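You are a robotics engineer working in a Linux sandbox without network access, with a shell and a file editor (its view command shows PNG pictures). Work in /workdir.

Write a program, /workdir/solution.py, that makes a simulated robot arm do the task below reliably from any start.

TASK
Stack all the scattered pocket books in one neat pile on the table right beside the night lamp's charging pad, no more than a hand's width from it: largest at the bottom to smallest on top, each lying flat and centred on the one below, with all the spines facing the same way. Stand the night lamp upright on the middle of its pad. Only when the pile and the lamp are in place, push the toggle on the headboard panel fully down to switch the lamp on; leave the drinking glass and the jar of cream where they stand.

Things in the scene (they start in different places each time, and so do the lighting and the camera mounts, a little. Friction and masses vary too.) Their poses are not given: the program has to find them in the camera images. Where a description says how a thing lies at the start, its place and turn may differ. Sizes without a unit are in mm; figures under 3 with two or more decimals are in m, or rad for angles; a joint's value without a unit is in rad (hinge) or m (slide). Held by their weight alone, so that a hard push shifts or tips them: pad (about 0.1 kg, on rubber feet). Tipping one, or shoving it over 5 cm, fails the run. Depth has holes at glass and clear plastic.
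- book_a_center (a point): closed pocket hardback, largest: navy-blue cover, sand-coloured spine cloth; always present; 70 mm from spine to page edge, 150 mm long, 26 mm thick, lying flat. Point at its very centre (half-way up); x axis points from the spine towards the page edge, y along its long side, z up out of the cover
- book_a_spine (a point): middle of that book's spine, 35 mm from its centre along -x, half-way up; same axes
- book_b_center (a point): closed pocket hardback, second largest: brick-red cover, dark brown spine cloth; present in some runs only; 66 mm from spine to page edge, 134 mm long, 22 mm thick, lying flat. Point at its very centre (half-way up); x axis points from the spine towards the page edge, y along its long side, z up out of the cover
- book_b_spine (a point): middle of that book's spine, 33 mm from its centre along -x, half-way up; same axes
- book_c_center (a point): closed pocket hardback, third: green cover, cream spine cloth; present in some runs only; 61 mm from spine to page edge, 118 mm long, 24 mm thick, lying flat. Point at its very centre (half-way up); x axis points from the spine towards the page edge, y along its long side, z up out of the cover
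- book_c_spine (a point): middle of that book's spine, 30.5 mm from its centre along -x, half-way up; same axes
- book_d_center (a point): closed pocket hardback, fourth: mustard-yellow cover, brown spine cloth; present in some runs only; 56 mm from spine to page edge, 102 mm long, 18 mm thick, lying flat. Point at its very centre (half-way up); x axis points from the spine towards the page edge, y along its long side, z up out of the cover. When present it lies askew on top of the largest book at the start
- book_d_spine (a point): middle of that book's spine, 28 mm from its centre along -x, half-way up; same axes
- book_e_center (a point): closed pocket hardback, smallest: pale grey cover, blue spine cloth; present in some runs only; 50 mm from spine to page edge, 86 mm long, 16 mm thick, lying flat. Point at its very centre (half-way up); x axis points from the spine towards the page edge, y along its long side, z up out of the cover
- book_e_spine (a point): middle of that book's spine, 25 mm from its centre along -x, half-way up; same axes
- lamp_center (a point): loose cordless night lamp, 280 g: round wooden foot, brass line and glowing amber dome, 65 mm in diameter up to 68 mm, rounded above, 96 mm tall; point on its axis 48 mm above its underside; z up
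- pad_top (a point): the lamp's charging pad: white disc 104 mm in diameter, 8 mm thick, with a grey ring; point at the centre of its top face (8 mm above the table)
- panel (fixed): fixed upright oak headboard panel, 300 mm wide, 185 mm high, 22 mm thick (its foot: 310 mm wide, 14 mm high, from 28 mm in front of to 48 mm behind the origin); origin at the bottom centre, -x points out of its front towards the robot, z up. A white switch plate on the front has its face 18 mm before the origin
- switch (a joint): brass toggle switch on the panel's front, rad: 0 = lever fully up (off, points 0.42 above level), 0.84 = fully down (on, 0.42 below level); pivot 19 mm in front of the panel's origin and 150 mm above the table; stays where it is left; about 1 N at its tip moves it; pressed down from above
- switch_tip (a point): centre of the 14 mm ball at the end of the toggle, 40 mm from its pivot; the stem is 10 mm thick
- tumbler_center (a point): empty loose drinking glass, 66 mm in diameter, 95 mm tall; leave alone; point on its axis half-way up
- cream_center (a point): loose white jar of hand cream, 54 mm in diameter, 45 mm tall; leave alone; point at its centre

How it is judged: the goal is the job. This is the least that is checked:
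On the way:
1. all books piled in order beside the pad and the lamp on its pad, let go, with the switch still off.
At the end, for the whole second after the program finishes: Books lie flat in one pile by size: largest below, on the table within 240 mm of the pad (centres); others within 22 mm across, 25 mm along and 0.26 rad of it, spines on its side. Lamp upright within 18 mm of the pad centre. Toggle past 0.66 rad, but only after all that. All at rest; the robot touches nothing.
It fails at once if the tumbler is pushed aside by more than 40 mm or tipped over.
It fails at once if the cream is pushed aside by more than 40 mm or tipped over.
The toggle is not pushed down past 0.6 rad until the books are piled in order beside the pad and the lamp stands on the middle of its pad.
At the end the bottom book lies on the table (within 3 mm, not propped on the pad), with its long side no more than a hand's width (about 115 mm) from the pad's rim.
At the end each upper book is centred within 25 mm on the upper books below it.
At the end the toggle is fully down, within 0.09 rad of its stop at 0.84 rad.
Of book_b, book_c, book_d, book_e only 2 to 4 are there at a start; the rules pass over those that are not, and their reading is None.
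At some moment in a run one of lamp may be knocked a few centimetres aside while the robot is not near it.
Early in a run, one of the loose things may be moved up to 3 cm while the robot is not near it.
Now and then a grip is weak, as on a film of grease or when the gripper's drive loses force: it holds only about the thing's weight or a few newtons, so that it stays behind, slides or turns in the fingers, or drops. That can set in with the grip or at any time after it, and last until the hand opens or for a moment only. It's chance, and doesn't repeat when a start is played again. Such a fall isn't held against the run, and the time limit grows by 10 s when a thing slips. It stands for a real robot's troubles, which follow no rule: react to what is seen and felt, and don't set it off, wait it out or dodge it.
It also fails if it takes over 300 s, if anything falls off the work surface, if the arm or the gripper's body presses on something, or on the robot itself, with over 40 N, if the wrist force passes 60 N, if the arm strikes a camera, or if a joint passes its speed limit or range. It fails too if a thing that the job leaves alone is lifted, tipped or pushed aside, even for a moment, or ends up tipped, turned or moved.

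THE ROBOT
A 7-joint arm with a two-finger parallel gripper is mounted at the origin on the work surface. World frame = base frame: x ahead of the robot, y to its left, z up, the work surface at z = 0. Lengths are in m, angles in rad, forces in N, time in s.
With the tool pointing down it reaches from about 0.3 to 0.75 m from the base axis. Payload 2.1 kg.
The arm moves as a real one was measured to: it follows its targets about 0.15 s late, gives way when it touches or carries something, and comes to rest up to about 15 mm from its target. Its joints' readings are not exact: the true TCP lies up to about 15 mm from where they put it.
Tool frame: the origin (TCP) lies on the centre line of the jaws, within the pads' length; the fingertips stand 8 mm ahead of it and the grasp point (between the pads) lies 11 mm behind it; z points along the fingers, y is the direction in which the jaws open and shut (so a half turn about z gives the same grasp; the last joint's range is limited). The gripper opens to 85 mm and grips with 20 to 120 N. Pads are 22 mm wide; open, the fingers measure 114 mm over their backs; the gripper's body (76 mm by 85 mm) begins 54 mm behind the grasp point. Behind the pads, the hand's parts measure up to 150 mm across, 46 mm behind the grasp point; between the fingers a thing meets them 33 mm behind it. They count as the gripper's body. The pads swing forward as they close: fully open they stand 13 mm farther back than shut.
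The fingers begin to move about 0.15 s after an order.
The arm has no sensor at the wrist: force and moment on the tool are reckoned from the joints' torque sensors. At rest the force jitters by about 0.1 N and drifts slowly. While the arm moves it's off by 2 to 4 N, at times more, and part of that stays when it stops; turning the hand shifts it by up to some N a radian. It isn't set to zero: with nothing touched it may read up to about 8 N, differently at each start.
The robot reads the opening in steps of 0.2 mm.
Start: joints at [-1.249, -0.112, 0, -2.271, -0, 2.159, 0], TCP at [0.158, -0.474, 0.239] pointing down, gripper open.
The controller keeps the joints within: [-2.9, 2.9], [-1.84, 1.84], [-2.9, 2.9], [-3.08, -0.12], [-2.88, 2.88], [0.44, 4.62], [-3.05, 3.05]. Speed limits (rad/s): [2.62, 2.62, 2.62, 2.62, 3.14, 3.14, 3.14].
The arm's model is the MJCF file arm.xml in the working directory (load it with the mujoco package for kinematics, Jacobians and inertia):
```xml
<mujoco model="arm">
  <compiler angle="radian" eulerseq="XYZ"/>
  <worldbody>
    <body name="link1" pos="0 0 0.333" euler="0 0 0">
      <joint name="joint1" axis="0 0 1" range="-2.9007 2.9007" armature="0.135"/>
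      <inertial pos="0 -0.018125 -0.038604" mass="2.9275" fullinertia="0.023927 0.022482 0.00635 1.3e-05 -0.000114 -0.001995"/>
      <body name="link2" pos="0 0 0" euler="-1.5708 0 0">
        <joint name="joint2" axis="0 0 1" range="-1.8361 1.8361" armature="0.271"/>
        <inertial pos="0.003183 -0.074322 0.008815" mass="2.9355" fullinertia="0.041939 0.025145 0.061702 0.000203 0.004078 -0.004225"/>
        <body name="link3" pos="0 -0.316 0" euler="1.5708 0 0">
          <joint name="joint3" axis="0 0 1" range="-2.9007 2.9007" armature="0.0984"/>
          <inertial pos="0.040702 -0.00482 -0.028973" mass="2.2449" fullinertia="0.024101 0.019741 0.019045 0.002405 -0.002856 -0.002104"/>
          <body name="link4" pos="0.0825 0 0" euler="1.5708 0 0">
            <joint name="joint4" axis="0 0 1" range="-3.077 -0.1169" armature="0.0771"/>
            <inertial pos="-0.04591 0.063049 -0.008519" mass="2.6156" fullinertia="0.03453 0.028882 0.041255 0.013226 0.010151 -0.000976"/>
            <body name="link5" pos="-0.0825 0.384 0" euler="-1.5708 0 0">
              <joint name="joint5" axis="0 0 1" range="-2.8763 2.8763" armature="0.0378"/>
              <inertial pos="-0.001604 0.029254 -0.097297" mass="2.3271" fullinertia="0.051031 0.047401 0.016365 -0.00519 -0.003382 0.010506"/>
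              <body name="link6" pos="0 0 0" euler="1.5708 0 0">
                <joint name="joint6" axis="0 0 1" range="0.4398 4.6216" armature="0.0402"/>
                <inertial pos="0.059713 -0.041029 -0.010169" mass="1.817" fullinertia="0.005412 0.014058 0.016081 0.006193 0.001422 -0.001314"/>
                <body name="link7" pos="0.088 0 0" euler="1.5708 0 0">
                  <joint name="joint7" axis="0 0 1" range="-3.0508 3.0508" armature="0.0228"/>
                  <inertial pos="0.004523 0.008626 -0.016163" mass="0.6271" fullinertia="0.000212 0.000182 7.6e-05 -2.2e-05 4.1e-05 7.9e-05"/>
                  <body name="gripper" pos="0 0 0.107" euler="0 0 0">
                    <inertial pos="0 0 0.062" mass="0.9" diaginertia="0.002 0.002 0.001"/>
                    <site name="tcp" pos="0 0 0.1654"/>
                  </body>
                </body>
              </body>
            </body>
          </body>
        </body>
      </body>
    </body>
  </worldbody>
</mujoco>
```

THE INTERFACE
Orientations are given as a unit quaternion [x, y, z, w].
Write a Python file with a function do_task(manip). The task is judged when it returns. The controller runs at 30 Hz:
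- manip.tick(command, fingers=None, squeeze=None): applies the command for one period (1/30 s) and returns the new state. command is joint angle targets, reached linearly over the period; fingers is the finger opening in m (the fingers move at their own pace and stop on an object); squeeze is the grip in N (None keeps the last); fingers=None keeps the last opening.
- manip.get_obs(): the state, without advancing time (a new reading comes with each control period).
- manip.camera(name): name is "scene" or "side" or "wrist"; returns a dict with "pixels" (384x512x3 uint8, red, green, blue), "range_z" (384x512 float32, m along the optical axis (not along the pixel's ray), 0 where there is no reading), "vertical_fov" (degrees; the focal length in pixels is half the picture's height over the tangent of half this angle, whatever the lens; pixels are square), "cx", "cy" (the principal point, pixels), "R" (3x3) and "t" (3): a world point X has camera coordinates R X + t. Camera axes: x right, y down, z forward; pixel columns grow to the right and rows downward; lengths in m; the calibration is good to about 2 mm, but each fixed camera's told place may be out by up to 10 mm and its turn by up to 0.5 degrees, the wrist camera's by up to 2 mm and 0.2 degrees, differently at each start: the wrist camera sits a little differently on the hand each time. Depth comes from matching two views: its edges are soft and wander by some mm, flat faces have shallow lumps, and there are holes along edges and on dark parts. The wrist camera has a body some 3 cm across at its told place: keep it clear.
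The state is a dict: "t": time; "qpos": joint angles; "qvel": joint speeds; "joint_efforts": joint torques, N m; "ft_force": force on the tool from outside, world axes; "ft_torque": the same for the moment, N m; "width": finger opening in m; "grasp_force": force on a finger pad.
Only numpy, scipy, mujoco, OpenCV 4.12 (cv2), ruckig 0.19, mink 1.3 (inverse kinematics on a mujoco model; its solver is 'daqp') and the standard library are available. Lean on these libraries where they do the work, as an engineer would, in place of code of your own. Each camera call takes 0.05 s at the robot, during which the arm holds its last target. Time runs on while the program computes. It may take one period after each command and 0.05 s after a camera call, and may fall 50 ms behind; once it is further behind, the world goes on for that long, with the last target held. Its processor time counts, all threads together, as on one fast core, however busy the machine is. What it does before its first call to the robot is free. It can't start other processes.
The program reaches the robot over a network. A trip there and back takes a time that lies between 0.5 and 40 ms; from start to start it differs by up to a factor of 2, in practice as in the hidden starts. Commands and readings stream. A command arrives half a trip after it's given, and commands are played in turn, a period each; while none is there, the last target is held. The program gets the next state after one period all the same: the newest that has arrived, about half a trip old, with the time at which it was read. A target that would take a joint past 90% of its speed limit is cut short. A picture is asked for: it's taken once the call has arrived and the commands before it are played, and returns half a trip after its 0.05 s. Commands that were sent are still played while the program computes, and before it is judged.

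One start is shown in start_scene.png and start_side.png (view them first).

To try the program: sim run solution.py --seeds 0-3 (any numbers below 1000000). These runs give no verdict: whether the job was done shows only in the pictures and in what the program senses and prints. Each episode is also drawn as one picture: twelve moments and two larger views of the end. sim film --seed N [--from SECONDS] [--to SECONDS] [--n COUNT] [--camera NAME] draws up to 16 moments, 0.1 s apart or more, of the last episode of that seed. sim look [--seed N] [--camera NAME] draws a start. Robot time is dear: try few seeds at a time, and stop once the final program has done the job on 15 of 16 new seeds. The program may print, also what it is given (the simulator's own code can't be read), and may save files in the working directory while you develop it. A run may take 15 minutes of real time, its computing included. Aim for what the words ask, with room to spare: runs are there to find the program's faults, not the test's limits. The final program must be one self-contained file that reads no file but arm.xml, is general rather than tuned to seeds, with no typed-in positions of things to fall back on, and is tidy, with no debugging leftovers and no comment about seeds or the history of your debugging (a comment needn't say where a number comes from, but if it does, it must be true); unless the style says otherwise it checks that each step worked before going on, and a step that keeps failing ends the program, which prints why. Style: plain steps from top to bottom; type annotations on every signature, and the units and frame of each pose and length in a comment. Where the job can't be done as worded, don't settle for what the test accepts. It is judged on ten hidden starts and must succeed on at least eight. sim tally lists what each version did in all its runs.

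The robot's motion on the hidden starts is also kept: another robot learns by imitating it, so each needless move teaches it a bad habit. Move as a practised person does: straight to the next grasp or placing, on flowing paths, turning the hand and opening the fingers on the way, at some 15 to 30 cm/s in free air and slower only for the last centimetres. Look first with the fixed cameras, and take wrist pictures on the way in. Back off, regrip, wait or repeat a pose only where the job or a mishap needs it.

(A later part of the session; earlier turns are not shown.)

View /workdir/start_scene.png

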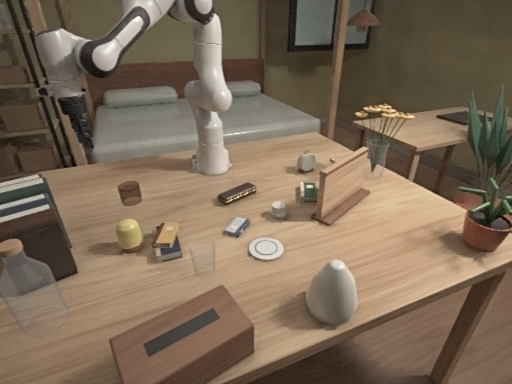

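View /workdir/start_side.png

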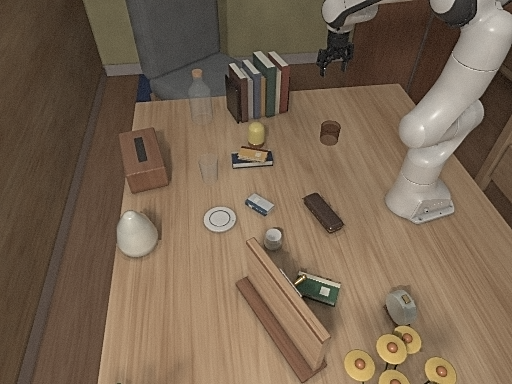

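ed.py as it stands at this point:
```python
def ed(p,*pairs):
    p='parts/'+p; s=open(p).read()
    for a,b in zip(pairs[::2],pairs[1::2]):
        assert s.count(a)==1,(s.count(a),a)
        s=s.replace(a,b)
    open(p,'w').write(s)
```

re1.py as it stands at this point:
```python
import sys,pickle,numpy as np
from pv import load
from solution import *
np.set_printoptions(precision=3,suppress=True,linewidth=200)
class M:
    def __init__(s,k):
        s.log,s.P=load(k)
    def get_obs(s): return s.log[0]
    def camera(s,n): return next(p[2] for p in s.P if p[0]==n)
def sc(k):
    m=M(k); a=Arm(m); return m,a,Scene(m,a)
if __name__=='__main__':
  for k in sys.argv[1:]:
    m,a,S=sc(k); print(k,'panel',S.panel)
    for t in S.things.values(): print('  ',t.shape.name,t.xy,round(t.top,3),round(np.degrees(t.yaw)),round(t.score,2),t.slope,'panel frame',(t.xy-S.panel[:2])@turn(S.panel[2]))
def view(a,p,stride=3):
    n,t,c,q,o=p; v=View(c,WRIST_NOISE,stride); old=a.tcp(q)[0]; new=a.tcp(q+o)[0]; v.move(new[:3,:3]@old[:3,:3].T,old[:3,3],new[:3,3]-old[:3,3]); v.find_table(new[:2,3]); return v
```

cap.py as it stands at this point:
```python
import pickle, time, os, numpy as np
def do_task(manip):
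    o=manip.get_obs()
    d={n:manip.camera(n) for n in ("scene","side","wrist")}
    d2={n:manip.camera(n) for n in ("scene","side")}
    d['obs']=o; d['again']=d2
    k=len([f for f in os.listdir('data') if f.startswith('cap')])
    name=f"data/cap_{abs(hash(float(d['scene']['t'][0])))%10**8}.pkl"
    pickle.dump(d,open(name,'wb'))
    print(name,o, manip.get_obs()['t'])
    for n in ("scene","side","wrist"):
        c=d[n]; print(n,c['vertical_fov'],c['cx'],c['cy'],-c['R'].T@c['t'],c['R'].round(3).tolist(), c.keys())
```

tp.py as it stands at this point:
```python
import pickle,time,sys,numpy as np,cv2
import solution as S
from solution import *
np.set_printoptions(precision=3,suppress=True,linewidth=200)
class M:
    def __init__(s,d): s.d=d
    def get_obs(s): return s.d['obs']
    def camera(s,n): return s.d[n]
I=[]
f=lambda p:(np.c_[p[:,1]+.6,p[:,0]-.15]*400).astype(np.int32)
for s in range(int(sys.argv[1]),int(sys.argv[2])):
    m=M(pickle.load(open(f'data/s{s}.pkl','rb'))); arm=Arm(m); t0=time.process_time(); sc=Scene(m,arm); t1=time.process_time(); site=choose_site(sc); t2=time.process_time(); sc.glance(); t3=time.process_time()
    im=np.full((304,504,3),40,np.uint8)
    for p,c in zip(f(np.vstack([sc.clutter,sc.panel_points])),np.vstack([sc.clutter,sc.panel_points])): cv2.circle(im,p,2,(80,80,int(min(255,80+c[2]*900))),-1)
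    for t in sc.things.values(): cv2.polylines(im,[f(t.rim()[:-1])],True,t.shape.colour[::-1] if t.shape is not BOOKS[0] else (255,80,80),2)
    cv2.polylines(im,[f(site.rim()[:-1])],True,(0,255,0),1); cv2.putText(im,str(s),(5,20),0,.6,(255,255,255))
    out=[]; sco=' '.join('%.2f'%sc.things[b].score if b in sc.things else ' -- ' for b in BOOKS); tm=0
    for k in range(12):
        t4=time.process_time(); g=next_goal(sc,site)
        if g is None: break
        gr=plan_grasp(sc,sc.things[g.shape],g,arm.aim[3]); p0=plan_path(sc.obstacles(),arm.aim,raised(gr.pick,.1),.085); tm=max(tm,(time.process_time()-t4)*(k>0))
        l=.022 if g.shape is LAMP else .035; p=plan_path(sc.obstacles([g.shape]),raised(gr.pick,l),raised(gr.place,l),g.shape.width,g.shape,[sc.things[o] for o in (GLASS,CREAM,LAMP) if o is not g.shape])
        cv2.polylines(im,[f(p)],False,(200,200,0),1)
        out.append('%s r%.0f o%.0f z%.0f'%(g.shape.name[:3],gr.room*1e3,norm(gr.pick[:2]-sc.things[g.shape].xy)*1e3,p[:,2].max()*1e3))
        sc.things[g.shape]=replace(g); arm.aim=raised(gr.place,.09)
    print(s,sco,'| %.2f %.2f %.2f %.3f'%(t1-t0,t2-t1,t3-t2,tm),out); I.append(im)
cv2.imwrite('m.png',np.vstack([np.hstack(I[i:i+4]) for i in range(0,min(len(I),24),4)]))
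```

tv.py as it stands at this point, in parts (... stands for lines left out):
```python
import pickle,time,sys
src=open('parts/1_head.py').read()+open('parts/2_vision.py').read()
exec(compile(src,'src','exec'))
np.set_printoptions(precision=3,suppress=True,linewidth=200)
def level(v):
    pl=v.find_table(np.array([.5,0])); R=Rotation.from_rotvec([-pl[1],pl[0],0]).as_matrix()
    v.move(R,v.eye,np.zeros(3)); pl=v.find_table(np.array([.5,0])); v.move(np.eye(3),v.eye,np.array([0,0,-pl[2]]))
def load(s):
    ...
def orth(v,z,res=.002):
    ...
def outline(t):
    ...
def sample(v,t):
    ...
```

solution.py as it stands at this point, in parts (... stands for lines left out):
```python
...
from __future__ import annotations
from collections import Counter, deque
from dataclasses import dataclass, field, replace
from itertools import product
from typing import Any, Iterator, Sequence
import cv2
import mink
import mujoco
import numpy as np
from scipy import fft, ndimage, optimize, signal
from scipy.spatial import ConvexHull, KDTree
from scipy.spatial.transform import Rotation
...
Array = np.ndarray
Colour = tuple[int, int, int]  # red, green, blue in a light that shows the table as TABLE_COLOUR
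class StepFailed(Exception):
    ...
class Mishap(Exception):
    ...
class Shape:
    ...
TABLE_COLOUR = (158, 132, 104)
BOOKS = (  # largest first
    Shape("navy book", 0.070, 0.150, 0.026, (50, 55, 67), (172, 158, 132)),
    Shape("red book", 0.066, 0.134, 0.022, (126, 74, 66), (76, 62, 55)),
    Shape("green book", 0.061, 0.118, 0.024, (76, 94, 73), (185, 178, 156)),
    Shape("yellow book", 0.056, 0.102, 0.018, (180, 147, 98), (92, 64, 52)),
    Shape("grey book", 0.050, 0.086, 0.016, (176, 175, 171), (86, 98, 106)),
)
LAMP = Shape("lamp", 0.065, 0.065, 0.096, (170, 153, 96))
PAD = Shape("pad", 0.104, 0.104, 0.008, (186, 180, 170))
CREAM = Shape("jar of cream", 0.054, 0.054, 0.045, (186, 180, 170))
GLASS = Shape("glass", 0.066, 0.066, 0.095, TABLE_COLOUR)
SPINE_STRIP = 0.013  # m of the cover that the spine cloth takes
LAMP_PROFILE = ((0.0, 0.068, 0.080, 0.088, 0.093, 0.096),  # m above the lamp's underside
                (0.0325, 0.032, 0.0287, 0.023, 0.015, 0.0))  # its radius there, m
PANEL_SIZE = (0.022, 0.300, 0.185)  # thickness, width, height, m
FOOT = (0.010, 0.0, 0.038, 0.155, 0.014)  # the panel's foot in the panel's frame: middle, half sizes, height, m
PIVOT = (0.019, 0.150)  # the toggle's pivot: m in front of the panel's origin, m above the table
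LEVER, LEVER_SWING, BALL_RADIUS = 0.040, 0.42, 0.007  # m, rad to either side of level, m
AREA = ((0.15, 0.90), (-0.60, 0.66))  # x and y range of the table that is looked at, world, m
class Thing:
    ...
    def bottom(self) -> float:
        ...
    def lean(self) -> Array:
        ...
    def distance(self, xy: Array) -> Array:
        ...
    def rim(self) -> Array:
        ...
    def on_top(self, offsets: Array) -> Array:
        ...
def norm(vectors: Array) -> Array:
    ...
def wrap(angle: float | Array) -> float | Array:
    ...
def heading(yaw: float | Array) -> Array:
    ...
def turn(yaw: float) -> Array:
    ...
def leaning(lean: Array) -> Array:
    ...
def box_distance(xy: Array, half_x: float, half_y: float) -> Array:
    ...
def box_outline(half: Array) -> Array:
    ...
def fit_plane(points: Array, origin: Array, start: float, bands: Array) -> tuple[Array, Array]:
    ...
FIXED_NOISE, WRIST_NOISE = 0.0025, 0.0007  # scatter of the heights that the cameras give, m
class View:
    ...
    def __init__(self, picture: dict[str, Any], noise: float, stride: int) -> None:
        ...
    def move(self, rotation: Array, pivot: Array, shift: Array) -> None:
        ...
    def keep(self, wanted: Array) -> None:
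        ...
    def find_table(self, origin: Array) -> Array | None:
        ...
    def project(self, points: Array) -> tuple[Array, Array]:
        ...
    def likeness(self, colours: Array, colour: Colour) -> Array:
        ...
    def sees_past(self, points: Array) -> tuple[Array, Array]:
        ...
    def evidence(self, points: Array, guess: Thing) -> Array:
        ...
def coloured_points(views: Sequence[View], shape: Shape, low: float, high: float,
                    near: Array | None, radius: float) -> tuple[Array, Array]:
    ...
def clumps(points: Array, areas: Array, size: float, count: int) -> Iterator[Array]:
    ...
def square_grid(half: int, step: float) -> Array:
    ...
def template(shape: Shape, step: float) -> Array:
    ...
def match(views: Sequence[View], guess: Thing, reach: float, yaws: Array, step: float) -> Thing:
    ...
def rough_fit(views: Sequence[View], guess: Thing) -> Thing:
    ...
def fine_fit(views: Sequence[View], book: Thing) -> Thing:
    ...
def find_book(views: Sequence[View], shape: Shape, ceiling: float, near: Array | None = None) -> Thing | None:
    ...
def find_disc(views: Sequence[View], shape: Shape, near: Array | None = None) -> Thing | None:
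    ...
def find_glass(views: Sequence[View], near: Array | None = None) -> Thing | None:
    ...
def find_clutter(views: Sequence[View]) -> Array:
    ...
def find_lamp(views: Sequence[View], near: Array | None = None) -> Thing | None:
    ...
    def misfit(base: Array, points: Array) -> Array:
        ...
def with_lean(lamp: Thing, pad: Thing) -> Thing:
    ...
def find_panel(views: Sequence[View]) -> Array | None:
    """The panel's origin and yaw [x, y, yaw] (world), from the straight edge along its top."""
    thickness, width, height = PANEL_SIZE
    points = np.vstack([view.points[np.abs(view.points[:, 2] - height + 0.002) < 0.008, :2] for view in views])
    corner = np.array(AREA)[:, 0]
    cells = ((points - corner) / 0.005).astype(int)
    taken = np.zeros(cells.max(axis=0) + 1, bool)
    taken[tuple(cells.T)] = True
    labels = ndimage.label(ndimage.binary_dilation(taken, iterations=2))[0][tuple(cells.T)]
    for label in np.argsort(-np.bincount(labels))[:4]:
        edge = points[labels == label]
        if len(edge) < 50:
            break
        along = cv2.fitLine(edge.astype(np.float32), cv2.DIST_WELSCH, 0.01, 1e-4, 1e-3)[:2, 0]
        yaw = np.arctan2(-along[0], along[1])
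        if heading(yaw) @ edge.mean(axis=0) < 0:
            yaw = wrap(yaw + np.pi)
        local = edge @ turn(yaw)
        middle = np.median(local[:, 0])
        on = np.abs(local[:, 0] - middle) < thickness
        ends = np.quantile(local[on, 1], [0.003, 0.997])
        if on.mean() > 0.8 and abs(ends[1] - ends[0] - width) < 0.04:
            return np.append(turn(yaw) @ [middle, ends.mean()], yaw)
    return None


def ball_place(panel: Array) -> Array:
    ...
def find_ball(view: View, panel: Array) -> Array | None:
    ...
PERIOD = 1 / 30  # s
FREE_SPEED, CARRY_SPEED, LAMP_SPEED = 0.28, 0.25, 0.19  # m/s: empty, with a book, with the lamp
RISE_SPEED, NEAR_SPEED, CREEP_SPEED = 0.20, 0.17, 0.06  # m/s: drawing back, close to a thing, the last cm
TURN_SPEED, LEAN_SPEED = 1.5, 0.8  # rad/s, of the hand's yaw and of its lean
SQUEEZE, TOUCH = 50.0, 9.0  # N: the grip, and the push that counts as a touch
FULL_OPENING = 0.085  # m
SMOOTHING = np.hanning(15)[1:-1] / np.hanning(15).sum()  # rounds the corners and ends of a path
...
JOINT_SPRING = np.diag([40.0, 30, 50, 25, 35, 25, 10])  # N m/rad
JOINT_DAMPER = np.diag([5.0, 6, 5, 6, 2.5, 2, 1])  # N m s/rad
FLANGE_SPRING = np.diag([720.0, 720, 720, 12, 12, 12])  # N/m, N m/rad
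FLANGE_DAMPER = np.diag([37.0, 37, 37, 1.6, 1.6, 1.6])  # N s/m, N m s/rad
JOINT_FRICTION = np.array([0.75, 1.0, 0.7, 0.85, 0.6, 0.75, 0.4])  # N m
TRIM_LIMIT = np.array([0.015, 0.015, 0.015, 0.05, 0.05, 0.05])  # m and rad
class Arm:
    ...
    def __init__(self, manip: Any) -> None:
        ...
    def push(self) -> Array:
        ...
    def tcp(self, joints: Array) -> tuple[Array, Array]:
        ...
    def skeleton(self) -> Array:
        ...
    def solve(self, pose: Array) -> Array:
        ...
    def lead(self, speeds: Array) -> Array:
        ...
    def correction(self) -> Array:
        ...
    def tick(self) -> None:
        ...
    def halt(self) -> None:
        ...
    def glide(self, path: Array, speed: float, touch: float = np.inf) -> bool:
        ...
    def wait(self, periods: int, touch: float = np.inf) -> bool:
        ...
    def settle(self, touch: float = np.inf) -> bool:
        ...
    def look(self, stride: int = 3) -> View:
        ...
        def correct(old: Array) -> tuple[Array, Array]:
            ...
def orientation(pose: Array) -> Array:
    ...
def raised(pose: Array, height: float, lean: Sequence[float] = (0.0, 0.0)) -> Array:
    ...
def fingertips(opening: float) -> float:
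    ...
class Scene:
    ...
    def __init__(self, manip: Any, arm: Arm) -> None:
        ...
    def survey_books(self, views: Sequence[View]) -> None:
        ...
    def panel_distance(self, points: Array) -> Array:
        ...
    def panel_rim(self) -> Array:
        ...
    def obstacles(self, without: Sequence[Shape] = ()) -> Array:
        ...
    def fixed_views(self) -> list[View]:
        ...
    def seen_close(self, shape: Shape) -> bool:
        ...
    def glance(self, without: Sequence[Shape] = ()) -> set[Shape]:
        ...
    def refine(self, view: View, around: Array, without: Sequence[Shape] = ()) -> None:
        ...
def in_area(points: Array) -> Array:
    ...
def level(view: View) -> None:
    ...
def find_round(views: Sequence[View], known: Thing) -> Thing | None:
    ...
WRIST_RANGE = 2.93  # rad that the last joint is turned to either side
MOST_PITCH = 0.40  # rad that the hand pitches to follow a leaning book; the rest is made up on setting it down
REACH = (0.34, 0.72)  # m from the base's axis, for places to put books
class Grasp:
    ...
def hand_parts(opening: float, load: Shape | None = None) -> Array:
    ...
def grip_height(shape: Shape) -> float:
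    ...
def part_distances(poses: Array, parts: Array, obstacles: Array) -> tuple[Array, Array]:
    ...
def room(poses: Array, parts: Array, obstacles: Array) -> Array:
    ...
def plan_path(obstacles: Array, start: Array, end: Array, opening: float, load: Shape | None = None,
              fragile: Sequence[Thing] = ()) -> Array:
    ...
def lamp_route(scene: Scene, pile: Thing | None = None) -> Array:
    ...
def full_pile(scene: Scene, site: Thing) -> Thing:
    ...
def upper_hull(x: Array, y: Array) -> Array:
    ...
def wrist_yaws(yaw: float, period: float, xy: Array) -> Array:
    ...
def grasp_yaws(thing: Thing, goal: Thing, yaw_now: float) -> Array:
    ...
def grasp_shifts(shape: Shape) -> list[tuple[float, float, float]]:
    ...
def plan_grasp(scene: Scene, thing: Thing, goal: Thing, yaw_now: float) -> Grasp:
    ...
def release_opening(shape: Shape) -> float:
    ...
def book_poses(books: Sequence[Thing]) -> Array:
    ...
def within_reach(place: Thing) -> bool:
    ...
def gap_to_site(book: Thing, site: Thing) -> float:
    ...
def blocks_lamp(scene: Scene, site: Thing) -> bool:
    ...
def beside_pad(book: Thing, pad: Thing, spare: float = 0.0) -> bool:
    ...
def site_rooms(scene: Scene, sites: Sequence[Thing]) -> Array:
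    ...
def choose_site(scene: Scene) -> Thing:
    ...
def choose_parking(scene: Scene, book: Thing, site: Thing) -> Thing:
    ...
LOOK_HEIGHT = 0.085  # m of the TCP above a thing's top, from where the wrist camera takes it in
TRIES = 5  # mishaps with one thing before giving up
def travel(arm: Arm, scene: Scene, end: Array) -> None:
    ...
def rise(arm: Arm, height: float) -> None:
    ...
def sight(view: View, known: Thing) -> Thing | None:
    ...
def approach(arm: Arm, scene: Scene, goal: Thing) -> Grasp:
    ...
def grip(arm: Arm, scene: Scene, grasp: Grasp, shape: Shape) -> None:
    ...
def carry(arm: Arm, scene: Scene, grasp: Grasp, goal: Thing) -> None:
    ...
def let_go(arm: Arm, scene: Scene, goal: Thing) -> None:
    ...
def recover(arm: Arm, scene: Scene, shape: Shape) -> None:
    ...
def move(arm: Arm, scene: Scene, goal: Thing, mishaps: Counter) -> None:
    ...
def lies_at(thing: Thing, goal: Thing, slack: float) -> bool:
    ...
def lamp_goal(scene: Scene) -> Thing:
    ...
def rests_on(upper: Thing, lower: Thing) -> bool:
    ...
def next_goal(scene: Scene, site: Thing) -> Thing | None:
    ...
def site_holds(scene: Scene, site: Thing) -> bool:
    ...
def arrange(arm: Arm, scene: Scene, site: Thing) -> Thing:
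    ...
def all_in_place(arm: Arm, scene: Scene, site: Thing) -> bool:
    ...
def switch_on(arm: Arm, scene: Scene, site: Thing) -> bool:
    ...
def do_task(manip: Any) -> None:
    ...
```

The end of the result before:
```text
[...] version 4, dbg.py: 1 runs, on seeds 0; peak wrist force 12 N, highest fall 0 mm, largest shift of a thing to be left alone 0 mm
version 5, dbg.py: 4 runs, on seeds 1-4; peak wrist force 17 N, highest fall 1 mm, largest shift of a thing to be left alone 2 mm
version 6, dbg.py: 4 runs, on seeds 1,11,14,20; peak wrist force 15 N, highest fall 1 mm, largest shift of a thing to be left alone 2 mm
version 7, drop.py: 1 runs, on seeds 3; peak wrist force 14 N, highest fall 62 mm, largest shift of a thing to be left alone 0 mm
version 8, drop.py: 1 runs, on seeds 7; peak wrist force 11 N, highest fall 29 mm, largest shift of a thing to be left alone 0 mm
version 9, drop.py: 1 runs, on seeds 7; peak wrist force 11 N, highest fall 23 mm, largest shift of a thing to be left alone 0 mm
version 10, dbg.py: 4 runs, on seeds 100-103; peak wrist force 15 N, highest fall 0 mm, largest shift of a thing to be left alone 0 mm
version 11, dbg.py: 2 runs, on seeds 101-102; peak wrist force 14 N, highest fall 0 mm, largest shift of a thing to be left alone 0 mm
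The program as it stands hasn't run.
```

```bash
cd /workdir; export OPENBLAS_NUM_THREADS=1; cat > cap2.py <<'E'
import pickle
def do_task(manip):
    d={'obs':manip.get_obs(),**{n:manip.camera(n) for n in ("scene","side")}}
    name=f"data/cap_{abs(hash(float(d['scene']['t'][0])))%10**8}.pkl"
    pickle.dump(d,open(name,'wb')); print(name)
E
sim run cap2.py --seeds 36-71 > cap.log; python - <<'E'
import re,os
s=open('/workdir/cap.log').read()
for sd,n in re.findall(r'seed (\d+): ran.*?(data/cap_\d+.pkl)',s,re.S): os.rename('/workdir/'+n,f'/workdir/data/s{sd}.pkl')
print(s[:300])
E
python tp.py 36 72; grep -n "^seed\|key\|END" runs.log | grep -v drawn | head -60
```

```text
seed 36: ran (1.45 s)
  peaks (forces smoothed over 0.04 s; joint_speed as a share of its limit): {'wrist_N': 0.06, 'joint_speed': 0.0}
  printed:
    data/cap_94631552.pkl
seed 37: ran (1.47 s)
  peaks (forces smoothed over 0.04 s; joint_speed as a share of its limit): {'wrist_N': 0.06, 'joint_spee
36 0.55 0.58  --   --  0.55 | 0.59 0.06 0.03 0.071 ['gre r60 o0 z48', 'nav r16 o0 z65', 'red r33 o0 z77', 'gre r38 o0 z92', 'lam r38 o0 z85']
37 0.19 0.67  --  0.53  --  | 0.61 0.10 0.05 0.015 ['yel r31 o0 z70', 'nav r19 o0 z66', 'red r42 o0 z72', 'yel r60 o0 z92', 'lam r60 o0 z85']
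38 0.24 0.59 0.70 0.64 0.52 | 0.54 0.06 0.04 0.059 ['yel r17 o0 z68', 'nav r10 o2 z79', 'red r59 o0 z72', 'gre r46 o0 z91', 'yel r60 o0 z115', 'gre r27 o0 z134', 'lam r46 o0 z85']
39 0.29 0.61 0.61 0.64 0.50 | 0.92 0.29 0.07 0.209 ['yel r34 o0 z76', 'nav r24 o0 z64', 'red r60 o0 z80', 'gre r13 o23 z92', 'yel r37 o0 z115', 'gre r26 o0 z134', 'lam r25 o0 z85']
40 0.29  --  0.62 0.56  --  | 0.98 0.14 0.08 0.140 ['yel r30 o0 z70', 'nav r16 o22 z54', 'gre r27 o0 z72', 'yel r28 o0 z93', 'lam r60 o0 z85']
41 0.31 0.64  --  0.60  --  | 0.67 0.06 0.06 0.174 ['yel r36 o0 z68', 'nav r13 o34 z56', 'red r40 o0 z70', 'yel r53 o0 z91', 'lam r60 o0 z85']
42 0.35 0.62 0.70 0.67 0.56 | 0.94 0.20 0.07 0.053 ['yel r42 o0 z81', 'nav r26 o0 z46', 'red r60 o0 z80', 'gre r60 o0 z97', 'yel r32 o0 z115', 'gre r26 o0 z134', 'lam r46 o0 z85']
43 0.49  --  0.63  --  0.56 | 0.99 0.09 0.04 0.010 ['nav r23 o0 z48', 'gre r43 o0 z82', 'gre r35 o0 z94', 'lam r46 o0 z85']
44 0.22 0.63 0.72 0.59 0.44 | 0.49 0.09 0.03 0.069 ['yel r28 o0 z69', 'lam r60 o0 z95', 'nav r23 o0 z66', 'red r23 o0 z68', 'gre r13 o34 z91', 'yel r41 o0 z115', 'gre r23 o0 z134']
45 0.31  --   --  0.60 0.60 | 0.43 0.08 0.04 0.091 ['yel r32 o0 z68', 'nav r27 o0 z48', 'yel r45 o0 z74', 'gre r18 o0 z92', 'lam r33 o0 z85']
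46 0.51  --  0.48  --  0.55 | 0.44 0.09 0.03 0.027 ['nav r38 o0 z52', 'gre r12 o45 z78', 'gre r60 o0 z99', 'lam r29 o0 z85']
47 0.23  --  0.69 0.62 0.65 | 0.53 0.10 0.04 0.060 ['yel r27 o0 z69', 'nav r37 o0 z66', 'gre r47 o0 z81', 'yel r58 o0 z98', 'gre r26 o0 z112', 'lam r34 o0 z85']
48 0.29 0.64 0.63 0.62 0.56 | 0.48 0.09 0.04 0.054 ['yel r31 o0 z70', 'nav r13 o2 z58', 'red r60 o0 z72', 'gre r12 o5 z91', 'yel r60 o0 z115', 'gre r60 o0 z134', 'lam r31 o0 z85']
49 0.32  --  0.41 0.65 0.64 | 0.58 0.05 0.04 0.023 ['yel r37 o0 z69', 'nav r24 o0 z53', 'gre r15 o34 z81', 'yel r60 o0 z95', 'gre r60 o0 z112', 'lam r48 o0 z85']
1:seed 0: ran (8.05 s, 0.39 s of it while the program computed)
12:    key 823309
15:seed 0: stopped at 47.11 s: the program stopped with an error, or used up its computing time (47.11 s, 0.35 s of it while the program computed)
20:        _pk.dump((_m.log,_m.pics),open(f'data/run_{key}.pkl','wb'))
65:    key 823309
68:seed 1: ran (45.58 s, 0.42 s of it while the program computed)
108:    key 38370
109:seed 2: ran (45.75 s, 0.48 s of it while the program computed)
150:    key 669085
151:seed 3: ran (43.13 s, 0.62 s of it while the program computed)
191:    key 715955
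192:seed 4: ran (42.0 s, 0.5 s of it while the program computed)
234:    key 866993
240:seed 1: ran (52.5 s, 0.8 s of it while the program computed)
288:    END moved [('glass', [-2.0, -2.0]), ('jar o', [0.0, -2.0]), ('pad', [-4.0, -6.0])] lamp-pad [-6. -5.]
289:    key 38370
292:seed 14: ran (42.39 s, 0.71 s of it while the program computed)
333:    END moved [('glass', [0.0, 0.0]), ('jar o', [0.0, -2.0]), ('pad', [6.0, -2.0])] lamp-pad [-4. -6.]
334:    key 957036
337:seed 20: ran (48.94 s, 0.79 s of it while the program computed)
382:    END moved [('glass', [-3.0, -1.0]), ('jar o', [-2.0, -2.0]), ('pad', [0.0, 0.0])] lamp-pad [-2. -2.]
383:    key 147382
386:seed 11: ran (48.0 s, 0.53 s of it while the program computed)
432:    END moved [('glass', [0.0, -2.0]), ('jar o', [2.0, 0.0]), ('pad', [0.0, -0.0])] lamp-pad [-3.  1.]
433:    key 603731
436:seed 100: ran (34.05 s, 0.63 s of it while the program computed)
466:    END moved [('glass', [0.0, 0.0]), ('jar o', [-4.0, 2.0]), ('pad', [2.0, -2.0])] lamp-pad [-4. -1.]
467:    key 954598
468:seed 101: ran (6.55 s, 0.27 s of it while the program computed)
477:    END moved [('glass', [0.0, 0.0]), ('jar o', [0.0, 0.0]), ('pad', [2.0, 0.0])] lamp-pad [-139. -361.]
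478:    key 564650
479:seed 102: ran (39.99 s, 0.49 s of it while the program computed)
532:    END moved [('glass', [-1.0, 0.0]), ('jar o', [-4.0, -4.0]), ('pad', [0.0, 0.0])] lamp-pad [ -92. -423.]
533:    key 21680
534:seed 103: ran (37.88 s, 0.64 s of it while the program computed)
569:    END moved [('glass', [0.0, 0.0]), ('jar o', [0.0, -2.0]), ('pad', [0.0, 0.0])] lamp-pad [-3. -4.]
570:    key 808654
576:seed 101: ran (32.81 s, 0.53 s of it while the program computed)
607:    END moved [('glass', [0.0, 0.0]), ('jar o', [0.0, 0.0]), ('pad', [2.0, 2.0])] lamp-pad [-1. -0.]
608:    key 564650
609:seed 102: ran (51.4 s, 0.68 s of it while the program computed)
655:    END moved [('glass', [0.0, 0.0]), ('jar o', [-6.0, 2.0]), ('pad', [4.0, 2.0])] lamp-pad [ 2. -5.]
656:    key 21680
Traceback (most recent call last):
  File "/workdir/tp.py", line 12, in <module>
    m=M(pickle.load(open(f'data/s{s}.pkl','rb'))); arm=Arm(m); t0=time.process_time(); sc=Scene(m,arm); t1=time.process_time(); site=choose_site(sc); t2=time.process_time(); sc.glance(); t3=time.process_time()
                                                                                          ~~~~~^^^^^^^
  File "/workdir/solution.py", line 722, in __init__
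    raise StepFailed("the panel is not to be seen")
solution.StepFailed: the panel is not to be seen
```

```bash
cd /workdir; export OPENBLAS_NUM_THREADS=1; sed -i 's/^for s in range(int(sys.argv\[1\]),int(sys.argv\[2\])):/for s in range(int(sys.argv[1]),int(sys.argv[2])):\n  try:/; s/^    print(s,sco,\(.*\)$/    print(s,sco,\1\n  except StepFailed as e: print(s,"FAILED",e)/' tp.py; python tp.py 50 72; sed -n 240,290p runs.log; python - <<'E'
import pickle,cv2
from solution import *
import solution as S
d=pickle.load(open('data/s50.pkl','rb'))
views=[View(d[n],FIXED_NOISE,1) for n in ('scene','side')]
for v in views: v.keep(in_area(v.points)); level(v)
im=np.zeros((760,1280,3),np.uint8)
for v,c in zip(views,((0,255,0),(0,0,255))):
    p=v.points[np.abs(v.points[:,2]-.183)<.008]
    for q in p: cv2.circle(im,(int((q[1]+.6)*1000),int((q[0]-.15)*1000)),1,c,-1)
im[376:760,:512]=d['scene']['pixels'][...,::-1]; im[:384,:512]=d['side']['pixels'][...,::-1]
cv2.imwrite('m.png',im)
E
```

View /workdir/m.png

```text
50 FAILED the panel is not to be seen
51 0.60 0.62 0.69  --  0.56 | 0.56 0.14 0.03 0.028 ['nav r24 o0 z66', 'red r49 o0 z74', 'gre r33 o0 z97', 'gre r13 o25 z116', 'lam r13 o0 z85']
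52 0.21 0.67  --  0.63 0.63 | 0.42 0.08 0.03 0.027 ['yel r29 o0 z67', 'nav r13 o0 z44', 'red r52 o0 z80', 'yel r28 o0 z95', 'gre r20 o0 z110', 'lam r36 o0 z85']
53 0.33 0.63 0.70 0.60 0.58 | 0.51 0.12 0.04 0.143 ['yel r38 o0 z68', 'nav r24 o0 z66', 'red r13 o11 z73', 'gre r60 o0 z97', 'yel r38 o0 z115', 'gre r19 o0 z134', 'lam r28 o0 z85']
54 0.33 0.58 0.49 0.70  --  | 1.01 0.16 0.07 0.023 ['yel r24 o0 z69', 'nav r20 o0 z209', 'red r42 o0 z73', 'gre r21 o0 z97', 'yel r60 o0 z115', 'lam r56 o0 z85']
55 0.28 0.59  --  0.58  --  | 0.75 0.09 0.05 0.033 ['yel r35 o0 z69', 'nav r23 o0 z73', 'red r52 o0 z72', 'yel r50 o0 z91', 'lam r48 o0 z85']
56 0.60 0.48  --   --  0.54 | 0.64 0.07 0.03 0.008 ['nav r38 o0 z46', 'red r31 o0 z74', 'gre r49 o0 z94', 'lam r53 o0 z85']
57 0.35 0.61 0.66 0.57 0.39 | 0.47 0.13 0.03 0.096 ['yel r27 o0 z70', 'red r14 o34 z73', 'nav r53 o0 z79', 'red r33 o0 z73', 'gre r43 o0 z91', 'yel r26 o0 z115', 'gre r4 o5 z134', 'lam r32 o0 z85']
58 0.23 0.49 0.56 0.49 0.56 | 0.46 0.17 0.03 0.080 ['yel r27 o0 z71', 'nav r28 o0 z66', 'red r23 o0 z71', 'gre r44 o0 z91', 'yel r29 o0 z115', 'gre r60 o0 z134', 'lam r30 o0 z85']
59 0.38 0.65 0.66 0.63 0.40 | 0.49 0.13 0.03 0.018 ['yel r59 o0 z69', 'nav r38 o0 z59', 'red r57 o0 z80', 'gre r49 o0 z91', 'yel r42 o0 z115', 'gre r46 o0 z134', 'lam r37 o0 z85']
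60 0.37 0.65 0.66 0.66 0.49 | 0.45 0.12 0.04 0.111 ['yel r26 o0 z69', 'nav r29 o0 z54', 'red r16 o0 z80', 'gre r12 o5 z97', 'yel r51 o0 z115', 'gre r60 o0 z134', 'lam r21 o0 z85']
61 0.23 0.56 0.67 0.52 0.54 | 0.44 0.08 0.04 0.044 ['yel r27 o0 z69', 'nav r24 o0 z63', 'red r50 o0 z79', 'gre r38 o0 z97', 'yel r60 o0 z131', 'gre r60 o0 z134', 'lam r31 o0 z85']
62 0.63 0.55  --   --  0.57 | 0.47 0.07 0.04 0.009 ['nav r38 o0 z44', 'red r50 o0 z79', 'gre r49 o0 z92', 'lam r60 o0 z85']
63 0.29 0.46  --  0.62 0.48 | 0.65 0.17 0.06 0.024 ['yel r38 o0 z68', 'nav r29 o0 z62', 'red r15 o4 z80', 'yel r42 o0 z93', 'gre r37 o0 z111', 'lam r60 o0 z85']
64 0.54  --  0.61  --  0.60 | 0.67 0.11 0.06 0.013 ['nav r23 o0 z66', 'gre r60 o0 z80', 'gre r60 o0 z99', 'lam r55 o0 z85']
65 0.30  --  0.52 0.58 0.49 | 0.75 0.08 0.04 0.031 ['yel r27 o0 z69', 'nav r14 o0 z57', 'gre r44 o0 z81', 'yel r26 o0 z95', 'gre r33 o0 z112', 'lam r34 o0 z85']
66 0.28 0.61 0.69 0.67 0.60 | 0.50 0.09 0.04 0.020 ['yel r31 o0 z68', 'nav r24 o0 z66', 'red r51 o0 z80', 'gre r60 o0 z97', 'yel r38 o0 z115', 'gre r60 o0 z134', 'lam r31 o0 z85']
67 0.41  --   --  0.55 0.54 | 0.45 0.04 0.03 0.019 ['yel r12 o5 z69', 'nav r16 o11 z66', 'yel r25 o0 z74', 'lam r60 o0 z85', 'gre r27 o0 z141']
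68 0.48 0.58  --   --  0.56 | 0.44 0.10 0.03 0.011 ['nav r39 o0 z79', 'red r33 o0 z71', 'gre r37 o0 z98', 'lam r33 o0 z85']
69 0.53  --  0.60  --  0.54 | 0.44 0.06 0.03 0.009 ['nav r38 o0 z46', 'gre r60 o0 z78', 'gre r25 o0 z94', 'lam r36 o0 z85']
70 0.25  --  0.66 0.58 0.56 | 0.43 0.08 0.03 0.044 ['yel r45 o0 z71', 'nav r38 o0 z66', 'gre r49 o0 z79', 'yel r60 o0 z94', 'gre r60 o0 z113', 'lam r48 o0 z85']
71 0.28 0.57  --  0.69 0.56 | 0.52 0.05 0.04 0.032 ['yel r28 o0 z68', 'nav r14 o11 z61', 'red r33 o0 z80', 'yel r42 o0 z91', 'gre r18 o8 z111', 'lam r41 o0 z85']
seed 1: ran (52.5 s, 0.8 s of it while the program computed)
  peaks (forces smoothed over 0.04 s; joint_speed as a share of its limit): {'wrist_N': 14.06, 'joint_speed': 0.45}
  printed:
    done: the books are piled, the lamp is on its pad and the toggle is down
      0.5 next_goal --> yellow (521,124) z18.0 y139.5 s0.00
      3.5 sight yellow (418,228) z44.0 y158.0 s0.86 d(-2,3,1.4) -1.0deg
      4.8 pick w54.5 F53 room29 off0 err[-1  0 -2  2  3 -6]
      6.5 carry push[-4.9  0.4  4.2] err[ 0  0 -3  4  0  4]
      7.3 sight yellow (518,125) z18.0 y139.0 s0.86 d(-2,0,0.0) -0.5deg
      7.3 next_goal --> navy b (613,21) z26.0 y120.0 s0.00
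      9.2 sight navy b (410,222) z26.0 y93.0 s0.85 d(-0,-1,0.0) -3.0deg
     10.6 pick w68.7 F57 room38 off0 err[ 0  0 -2 -1  2  7]
     12.7 carry push[-5.7  2.1 12. ] err[ 1  0  3 -2 -8 -4]
     13.5 sight navy b (614,21) z26.0 y121.0 s0.80 d(1,0,0.0) 1.0deg
     13.5 next_goal --> green  (614,21) z50.0 y121.0 s0.00
     15.4 sight green  (345,-345) z24.0 y80.0 s0.87 d(-2,-2,-0.5) -1.0deg
     16.8 pick w59.7 F54 room55 off0 err[ 1  0 -1  0  2 -5]
     19.7 carry push[-2.3 -1.   3.2] err[ 0  1 -2  0 -5 18]
     20.5 sight green  (616,19) z49.8 y120.0 s0.86 d(2,-2,-0.2) -1.0deg
     20.5 next_goal --> yellow (614,21) z68.0 y121.0 s0.00
     21.3 sight yellow (521,122) z18.0 y140.0 s0.85 d(2,-2,0.0) 1.0deg
     22.6 pick w54.3 F53 room32 off0 err[-1  0 -3  1  0  4]
     24.1 carry push[-8.3 -1.4 21.3] err[  0  -1   2   0  -4 -10]
     24.8 sight yellow (614,20) z68.0 y122.0 s0.77 d(1,-1,-0.0) 1.0deg
     24.8 next_goal --> grey b (614,21) z84.0 y121.0 s0.00
     26.6 sight grey b (377,363) z16.0 y-165.0 s0.92 d(2,3,0.0) 0.0deg
     27.9 pick w48.2 F51 room54 off0 err[ 0  0 -2  1  2  4]
     30.7 carry push[1.9 1.4 3.2] err[ 0 -1 -3  0 -2 -7]
     31.4 sight grey b (615,20) z83.9 y121.0 s0.90 d(1,-1,-0.1) 0.0deg
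     31.4 next_goal --> lamp (682,-106) z104.0 y0.0 s0.00
     33.3 sight lamp (562,-411) z97.1 y0.0 s0.98 d(3,3,1.7) 0.0deg
     34.7 pick w62.7 F58 room34 off0 err[-1  0 -1 -1  1 -1]
     38.3 carry push[-4.1 -0.9 17.6] err[-1  0  2  1 -6 -3]
     39.2 sight lamp (683,-109) z105.4 y0.0 s0.99 d(1,-3,1.4) 0.0deg
     39.2 next_goal --> None
     41.6 find_ball [523.3 389.9 164.6] exp [525. 393.]
     42.2 next_goal --> None
     43.9 find_ball [524.2 391.2 133.5] exp [525. 393.]
     44.1 GLANCE moved lamp (683,-109) z105.4 y0.0 s0.99 -> lamp (636,-166) z101.0 y0.0 s0.88
     44.1 next_goal --> lamp (682,-106) z104.0 y0.0 s0.00
     44.1 next_goal --> lamp (682,-106) z104.0 y0.0 s0.00
     46.4 sight lamp (638,-168) z102.5 y0.0 s1.00 d(3,-1,1.4) 0.0deg
     48.2 pick w62.9 F55 room18 off10 err[ 0  0 -1 -1 -1  4]
     49.6 carry push[-1.4  6.2 18.6] err[ 0  0  1 -2 -3  0]
     50.5 sight lamp (684,-110) z105.4 y0.0 s0.98 d(2,-4,1.4) 0.0deg
     50.5 next_goal --> None
     50.6 next_goal --> None
    offsets [  0.   8.   1. -10.   9. -12.   0.] t 50.625
    END moved [('glass', [-2.0, -2.0]), ('jar o', [0.0, -2.0]), ('pad', [-4.0, -6.0])] lamp-pad [-6. -5.]
    key 38370
seed 1 drawn, picture: /workdir/pics/film_44_1.png
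Traceback (most recent call last):
  File "/workdir/tp.py", line 29, in <module>
    cv2.imwrite('m.png',np.vstack([np.hstack(I[i:i+4]) for i in range(0,min(len(I),24),4)]))
                        ~~~~~~~~~^^^^^^^^^^^^^^^^^^^^^^^^^^^^^^^^^^^^^^^^^^^^^^^^^^^^^^^^^^
ValueError: all the input array dimensions except for the concatenation axis must match exactly, but along dimension 1, the array at index 0 has size 2016 and the array at index 5 has size 504
```

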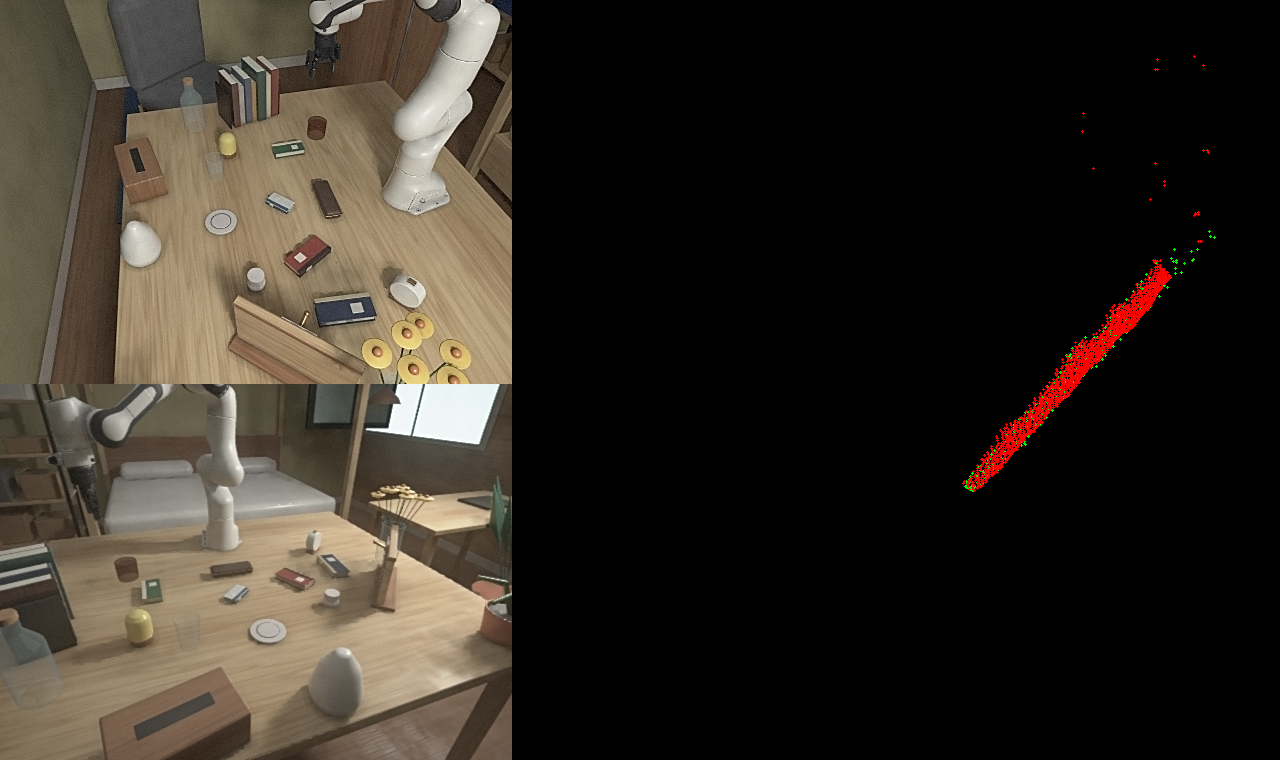

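```bash
cd /workdir; export OPENBLAS_NUM_THREADS=1; python - <<'E'
from ed import ed
ed('2_vision.py','''        ends = np.quantile(local[on, 1], [0.003, 0.997])
''','''        places = np.sort(local[on, 1])
        lasts = np.searchsorted(places, places + width + 0.005)
        first = np.argmax(lasts - np.arange(len(places)))  # of the stretch of the panel's width with the most points
        ends = np.quantile(places[first:lasts[first]], [0.003, 0.997])
''')
E
cp solution.py prev.py; cat parts/*.py > solution.py; python - <<'E'
import pickle,cv2,solution as S,prev
from re1 import *
class M2:
    def __init__(s,d): s.d=d
    def get_obs(s): return s.d['obs']
    def camera(s,n): return s.d[n]
rf,ff,fb=S.rough_fit,S.fine_fit,S.find_book
L={}
def r2(v,g):
    r=rf(v,g); L[g.shape.name]=max(L.get(g.shape.name,0),r.score); return r
S.rough_fit=r2
fp=S.find_panel
def fp2(v):
    a,b=fp(v),prev.find_panel(v); L['p']=None if b is None else round(norm(a[:2]-b[:2])*1e3,1); return a
S.find_panel=fp2
for s in range(72):
    L.clear(); m=M2(pickle.load(open(f'data/s{s}.pkl','rb'))); c=Scene(m,Arm(m))
    print(s,L['p'],'absent',{b.name[:5]:round(L.get(b.name,0),2) for b in BOOKS if b not in c.things},'round',[round(float(c.things[k].score),2) if k in c.things else None for k in (PAD,LAMP,CREAM,GLASS)],'low',[(b.name[:5],round(c.things[b].score,2),round(L[b.name],2)) for b in c.books[1:] if c.things[b].score<.46])
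m,a,c=sc('38370'); g=c.things[GLASS]; print(g.xy,c.things[CREAM].xy)
I=[]
for n in ('scene','side'):
    P=[p for p in m.P if p[0]==n]; u=c.cameras[n].project(np.append(g.xy,.05))[0].round()
    row=[]
    for p in [P[0]]+P[-9:]:
        im=cv2.resize(cv2.getRectSubPix(p[2]['pixels'][...,::-1].copy(),(64,64),tuple(map(float,u))),None,fx=3,fy=3,interpolation=2); cv2.putText(im,'%.1f'%p[1],(3,12),0,.45,(0,255,255)); row.append(im)
    I.append(np.hstack(row))
cv2.imwrite('m.png',np.vstack(I))
E
```

View /workdir/m.png

```text
0 0.0 absent {} round [0.75, 0.93, 0.6, 0.98] low []
1 0.0 absent {'red b': 0.16} round [0.75, 0.92, 0.55, 0.94] low []
2 0.0 absent {'red b': 0.12} round [0.72, 0.95, 0.63, 0.98] low []
3 2.9 absent {'green': 0} round [0.73, 0.92, 0.59, 0.96] low []
4 0.0 absent {'green': 0, 'grey ': 0.18} round [0.75, 0.94, 0.52, 0.98] low []
5 0.0 absent {} round [0.71, 0.94, 0.53, 0.97] low []
6 0.9 absent {'green': 0} round [0.75, 0.92, 0.55, 0.99] low [('red b', 0.46, 0.43)]
7 0.0 absent {'red b': 0} round [0.73, 0.89, 0.62, 0.96] low []
8 0.0 absent {} round [0.73, 0.93, 0.62, 0.98] low []
9 0.0 absent {} round [0.71, 0.87, 0.54, 0.97] low []
10 0.0 absent {} round [0.75, 0.89, 0.55, 0.97] low [('grey ', 0.44, 0.42)]
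11 0.7 absent {} round [0.73, 0.84, 0.5, 0.98] low []
12 0.0 absent {} round [0.74, 0.86, 0.5, 0.94] low []
13 0.1 absent {} round [0.73, 0.96, 0.58, 0.95] low []
14 0.0 absent {'green': 0, 'grey ': 0.2} round [0.75, 0.89, 0.65, 0.97] low []
15 0.9 absent {'red b': 0.12} round [0.71, 0.91, 0.66, 0.9] low []
16 0.0 absent {'yello': 0.11, 'grey ': 0.33} round [0.75, 0.89, 0.61, 0.98] low []
17 0.0 absent {'green': 0} round [0.77, 0.93, 0.6, 0.97] low []
18 0.6 absent {} round [0.77, 0.91, 0.6, 0.95] low []
19 0.0 absent {} round [0.7, 0.95, 0.64, 0.98] low []
20 0.0 absent {} round [0.75, 0.93, 0.6, 0.97] low []
21 0.0 absent {} round [0.75, 0.88, 0.62, 0.97] low []
22 0.0 absent {} round [0.75, 0.91, 0.51, 0.98] low []
23 0.4 absent {'red b': 0.12, 'yello': 0.18} round [0.72, 0.89, 0.5, 0.98] low []
24 0.2 absent {'green': 0, 'yello': 0.17} round [0.72, 0.88, 0.44, 0.97] low []
25 0.4 absent {} round [0.73, 0.94, 0.43, 0.98] low []
26 0.0 absent {} round [0.73, 0.94, 0.5, 0.98] low []
27 0.0 absent {'grey ': 0.2} round [0.76, 0.89, 0.69, 0.97] low []
28 0.1 absent {} round [0.75, 0.96, 0.45, 0.97] low []
29 0.0 absent {} round [0.7, 0.97, 0.67, 0.98] low []
30 2.5 absent {'green': 0, 'grey ': 0.18} round [0.75, 0.88, 0.59, 0.97] low []
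31 0.0 absent {} round [0.75, 0.91, 0.55, 0.97] low []
32 0.0 absent {'green': 0} round [0.73, 0.93, 0.6, 0.97] low []
33 0.0 absent {} round [0.71, 0.9, 0.45, 0.96] low []
34 0.0 absent {'green': 0, 'yello': 0.11} round [0.73, 0.91, 0.59, 0.98] low [('grey ', 0.42, 0.4)]
35 1.2 absent {} round [0.71, 0.88, 0.63, 0.97] low []
36 0.0 absent {'green': 0, 'yello': 0.16} round [0.73, 0.88, 0.62, 0.99] low []
37 0.0 absent {'green': 0, 'grey ': 0.17} round [0.7, 0.93, 0.5, 0.99] low []
38 1.8 absent {} round [0.74, 0.96, 0.62, 0.98] low []
39 0.0 absent {} round [0.76, 0.92, 0.54, 0.98] low []
40 8.7 absent {'red b': 0.12, 'grey ': 0.2} round [0.76, 0.86, 0.57, 0.99] low []
41 0.0 absent {'green': 0, 'grey ': 0.16} round [0.75, 0.88, 0.55, 0.98] low []
42 1.8 absent {} round [0.75, 0.96, 0.62, 0.97] low []
43 0.5 absent {'red b': 0, 'yello': 0.2} round [0.72, 0.92, 0.56, 0.98] low []
44 0.0 absent {} round [0.76, 0.89, 0.6, 0.98] low [('grey ', 0.44, 0.41)]
45 0.1 absent {'red b': 0.13, 'green': 0} round [0.73, 0.87, 0.62, 0.98] low []
46 0.8 absent {'red b': 0, 'yello': 0.27} round [0.73, 0.89, 0.61, 0.98] low []
47 4.1 absent {'red b': 0.1} round [0.76, 0.9, 0.6, 0.97] low []
48 0.0 absent {} round [0.76, 0.94, 0.54, 0.98] low []
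49 0.0 absent {'red b': 0} round [0.73, 0.91, 0.54, 0.98] low [('green', 0.41, 0.43)]
50 None absent {'yello': 0.17} round [0.74, 0.93, 0.61, 0.98] low [('grey ', 0.39, 0.36)]
51 0.0 absent {'yello': 0.22} round [0.72, 0.92, 0.62, 0.98] low []
52 1.1 absent {'green': 0} round [0.72, 0.93, 0.5, 0.89] low []
53 0.0 absent {} round [0.72, 0.84, 0.52, 0.95] low []
54 0.0 absent {'grey ': 0.2} round [0.76, 0.92, 0.57, 0.97] low []
55 0.0 absent {'green': 0, 'grey ': 0.31} round [0.71, 0.96, 0.5, 0.97] low []
56 0.0 absent {'green': 0, 'yello': 0.11} round [0.73, 0.84, 0.67, 0.98] low []
57 0.2 absent {} round [0.73, 0.93, 0.65, 0.98] low [('grey ', 0.39, 0.38)]
58 3.7 absent {} round [0.67, 0.89, 0.45, 0.94] low []
59 5.0 absent {} round [0.71, 0.94, 0.5, 0.98] low [('grey ', 0.4, 0.37)]
60 6.3 absent {} round [0.71, 0.93, 0.61, 0.98] low []
61 0.0 absent {} round [0.77, 0.91, 0.6, 0.95] low []
62 0.0 absent {'green': 0, 'yello': 0.21} round [0.73, 0.88, 0.67, 0.93] low []
63 0.0 absent {'green': 0} round [0.69, 0.85, 0.57, 0.97] low []
64 0.1 absent {'red b': 0.12, 'yello': 0.1} round [0.76, 0.9, 0.61, 0.98] low []
65 0.0 absent {'red b': 0} round [0.73, 0.96, 0.58, 0.98] low []
66 0.4 absent {} round [0.74, 0.89, 0.63, 0.99] low []
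67 0.0 absent {'red b': 0, 'green': 0} round [0.71, 0.89, 0.62, 0.97] low []
68 0.0 absent {'green': 0, 'yello': 0.12} round [0.72, 0.92, 0.55, 0.97] low []
69 0.4 absent {'red b': 0, 'yello': 0.17} round [0.74, 0.92, 0.58, 0.99] low []
70 0.0 absent {'red b': 0} round [0.73, 0.93, 0.54, 0.98] low []
71 0.0 absent {'green': 0} round [0.69, 0.93, 0.61, 0.96] low []
[ 0.596 -0.233] [0.539 0.259]
```

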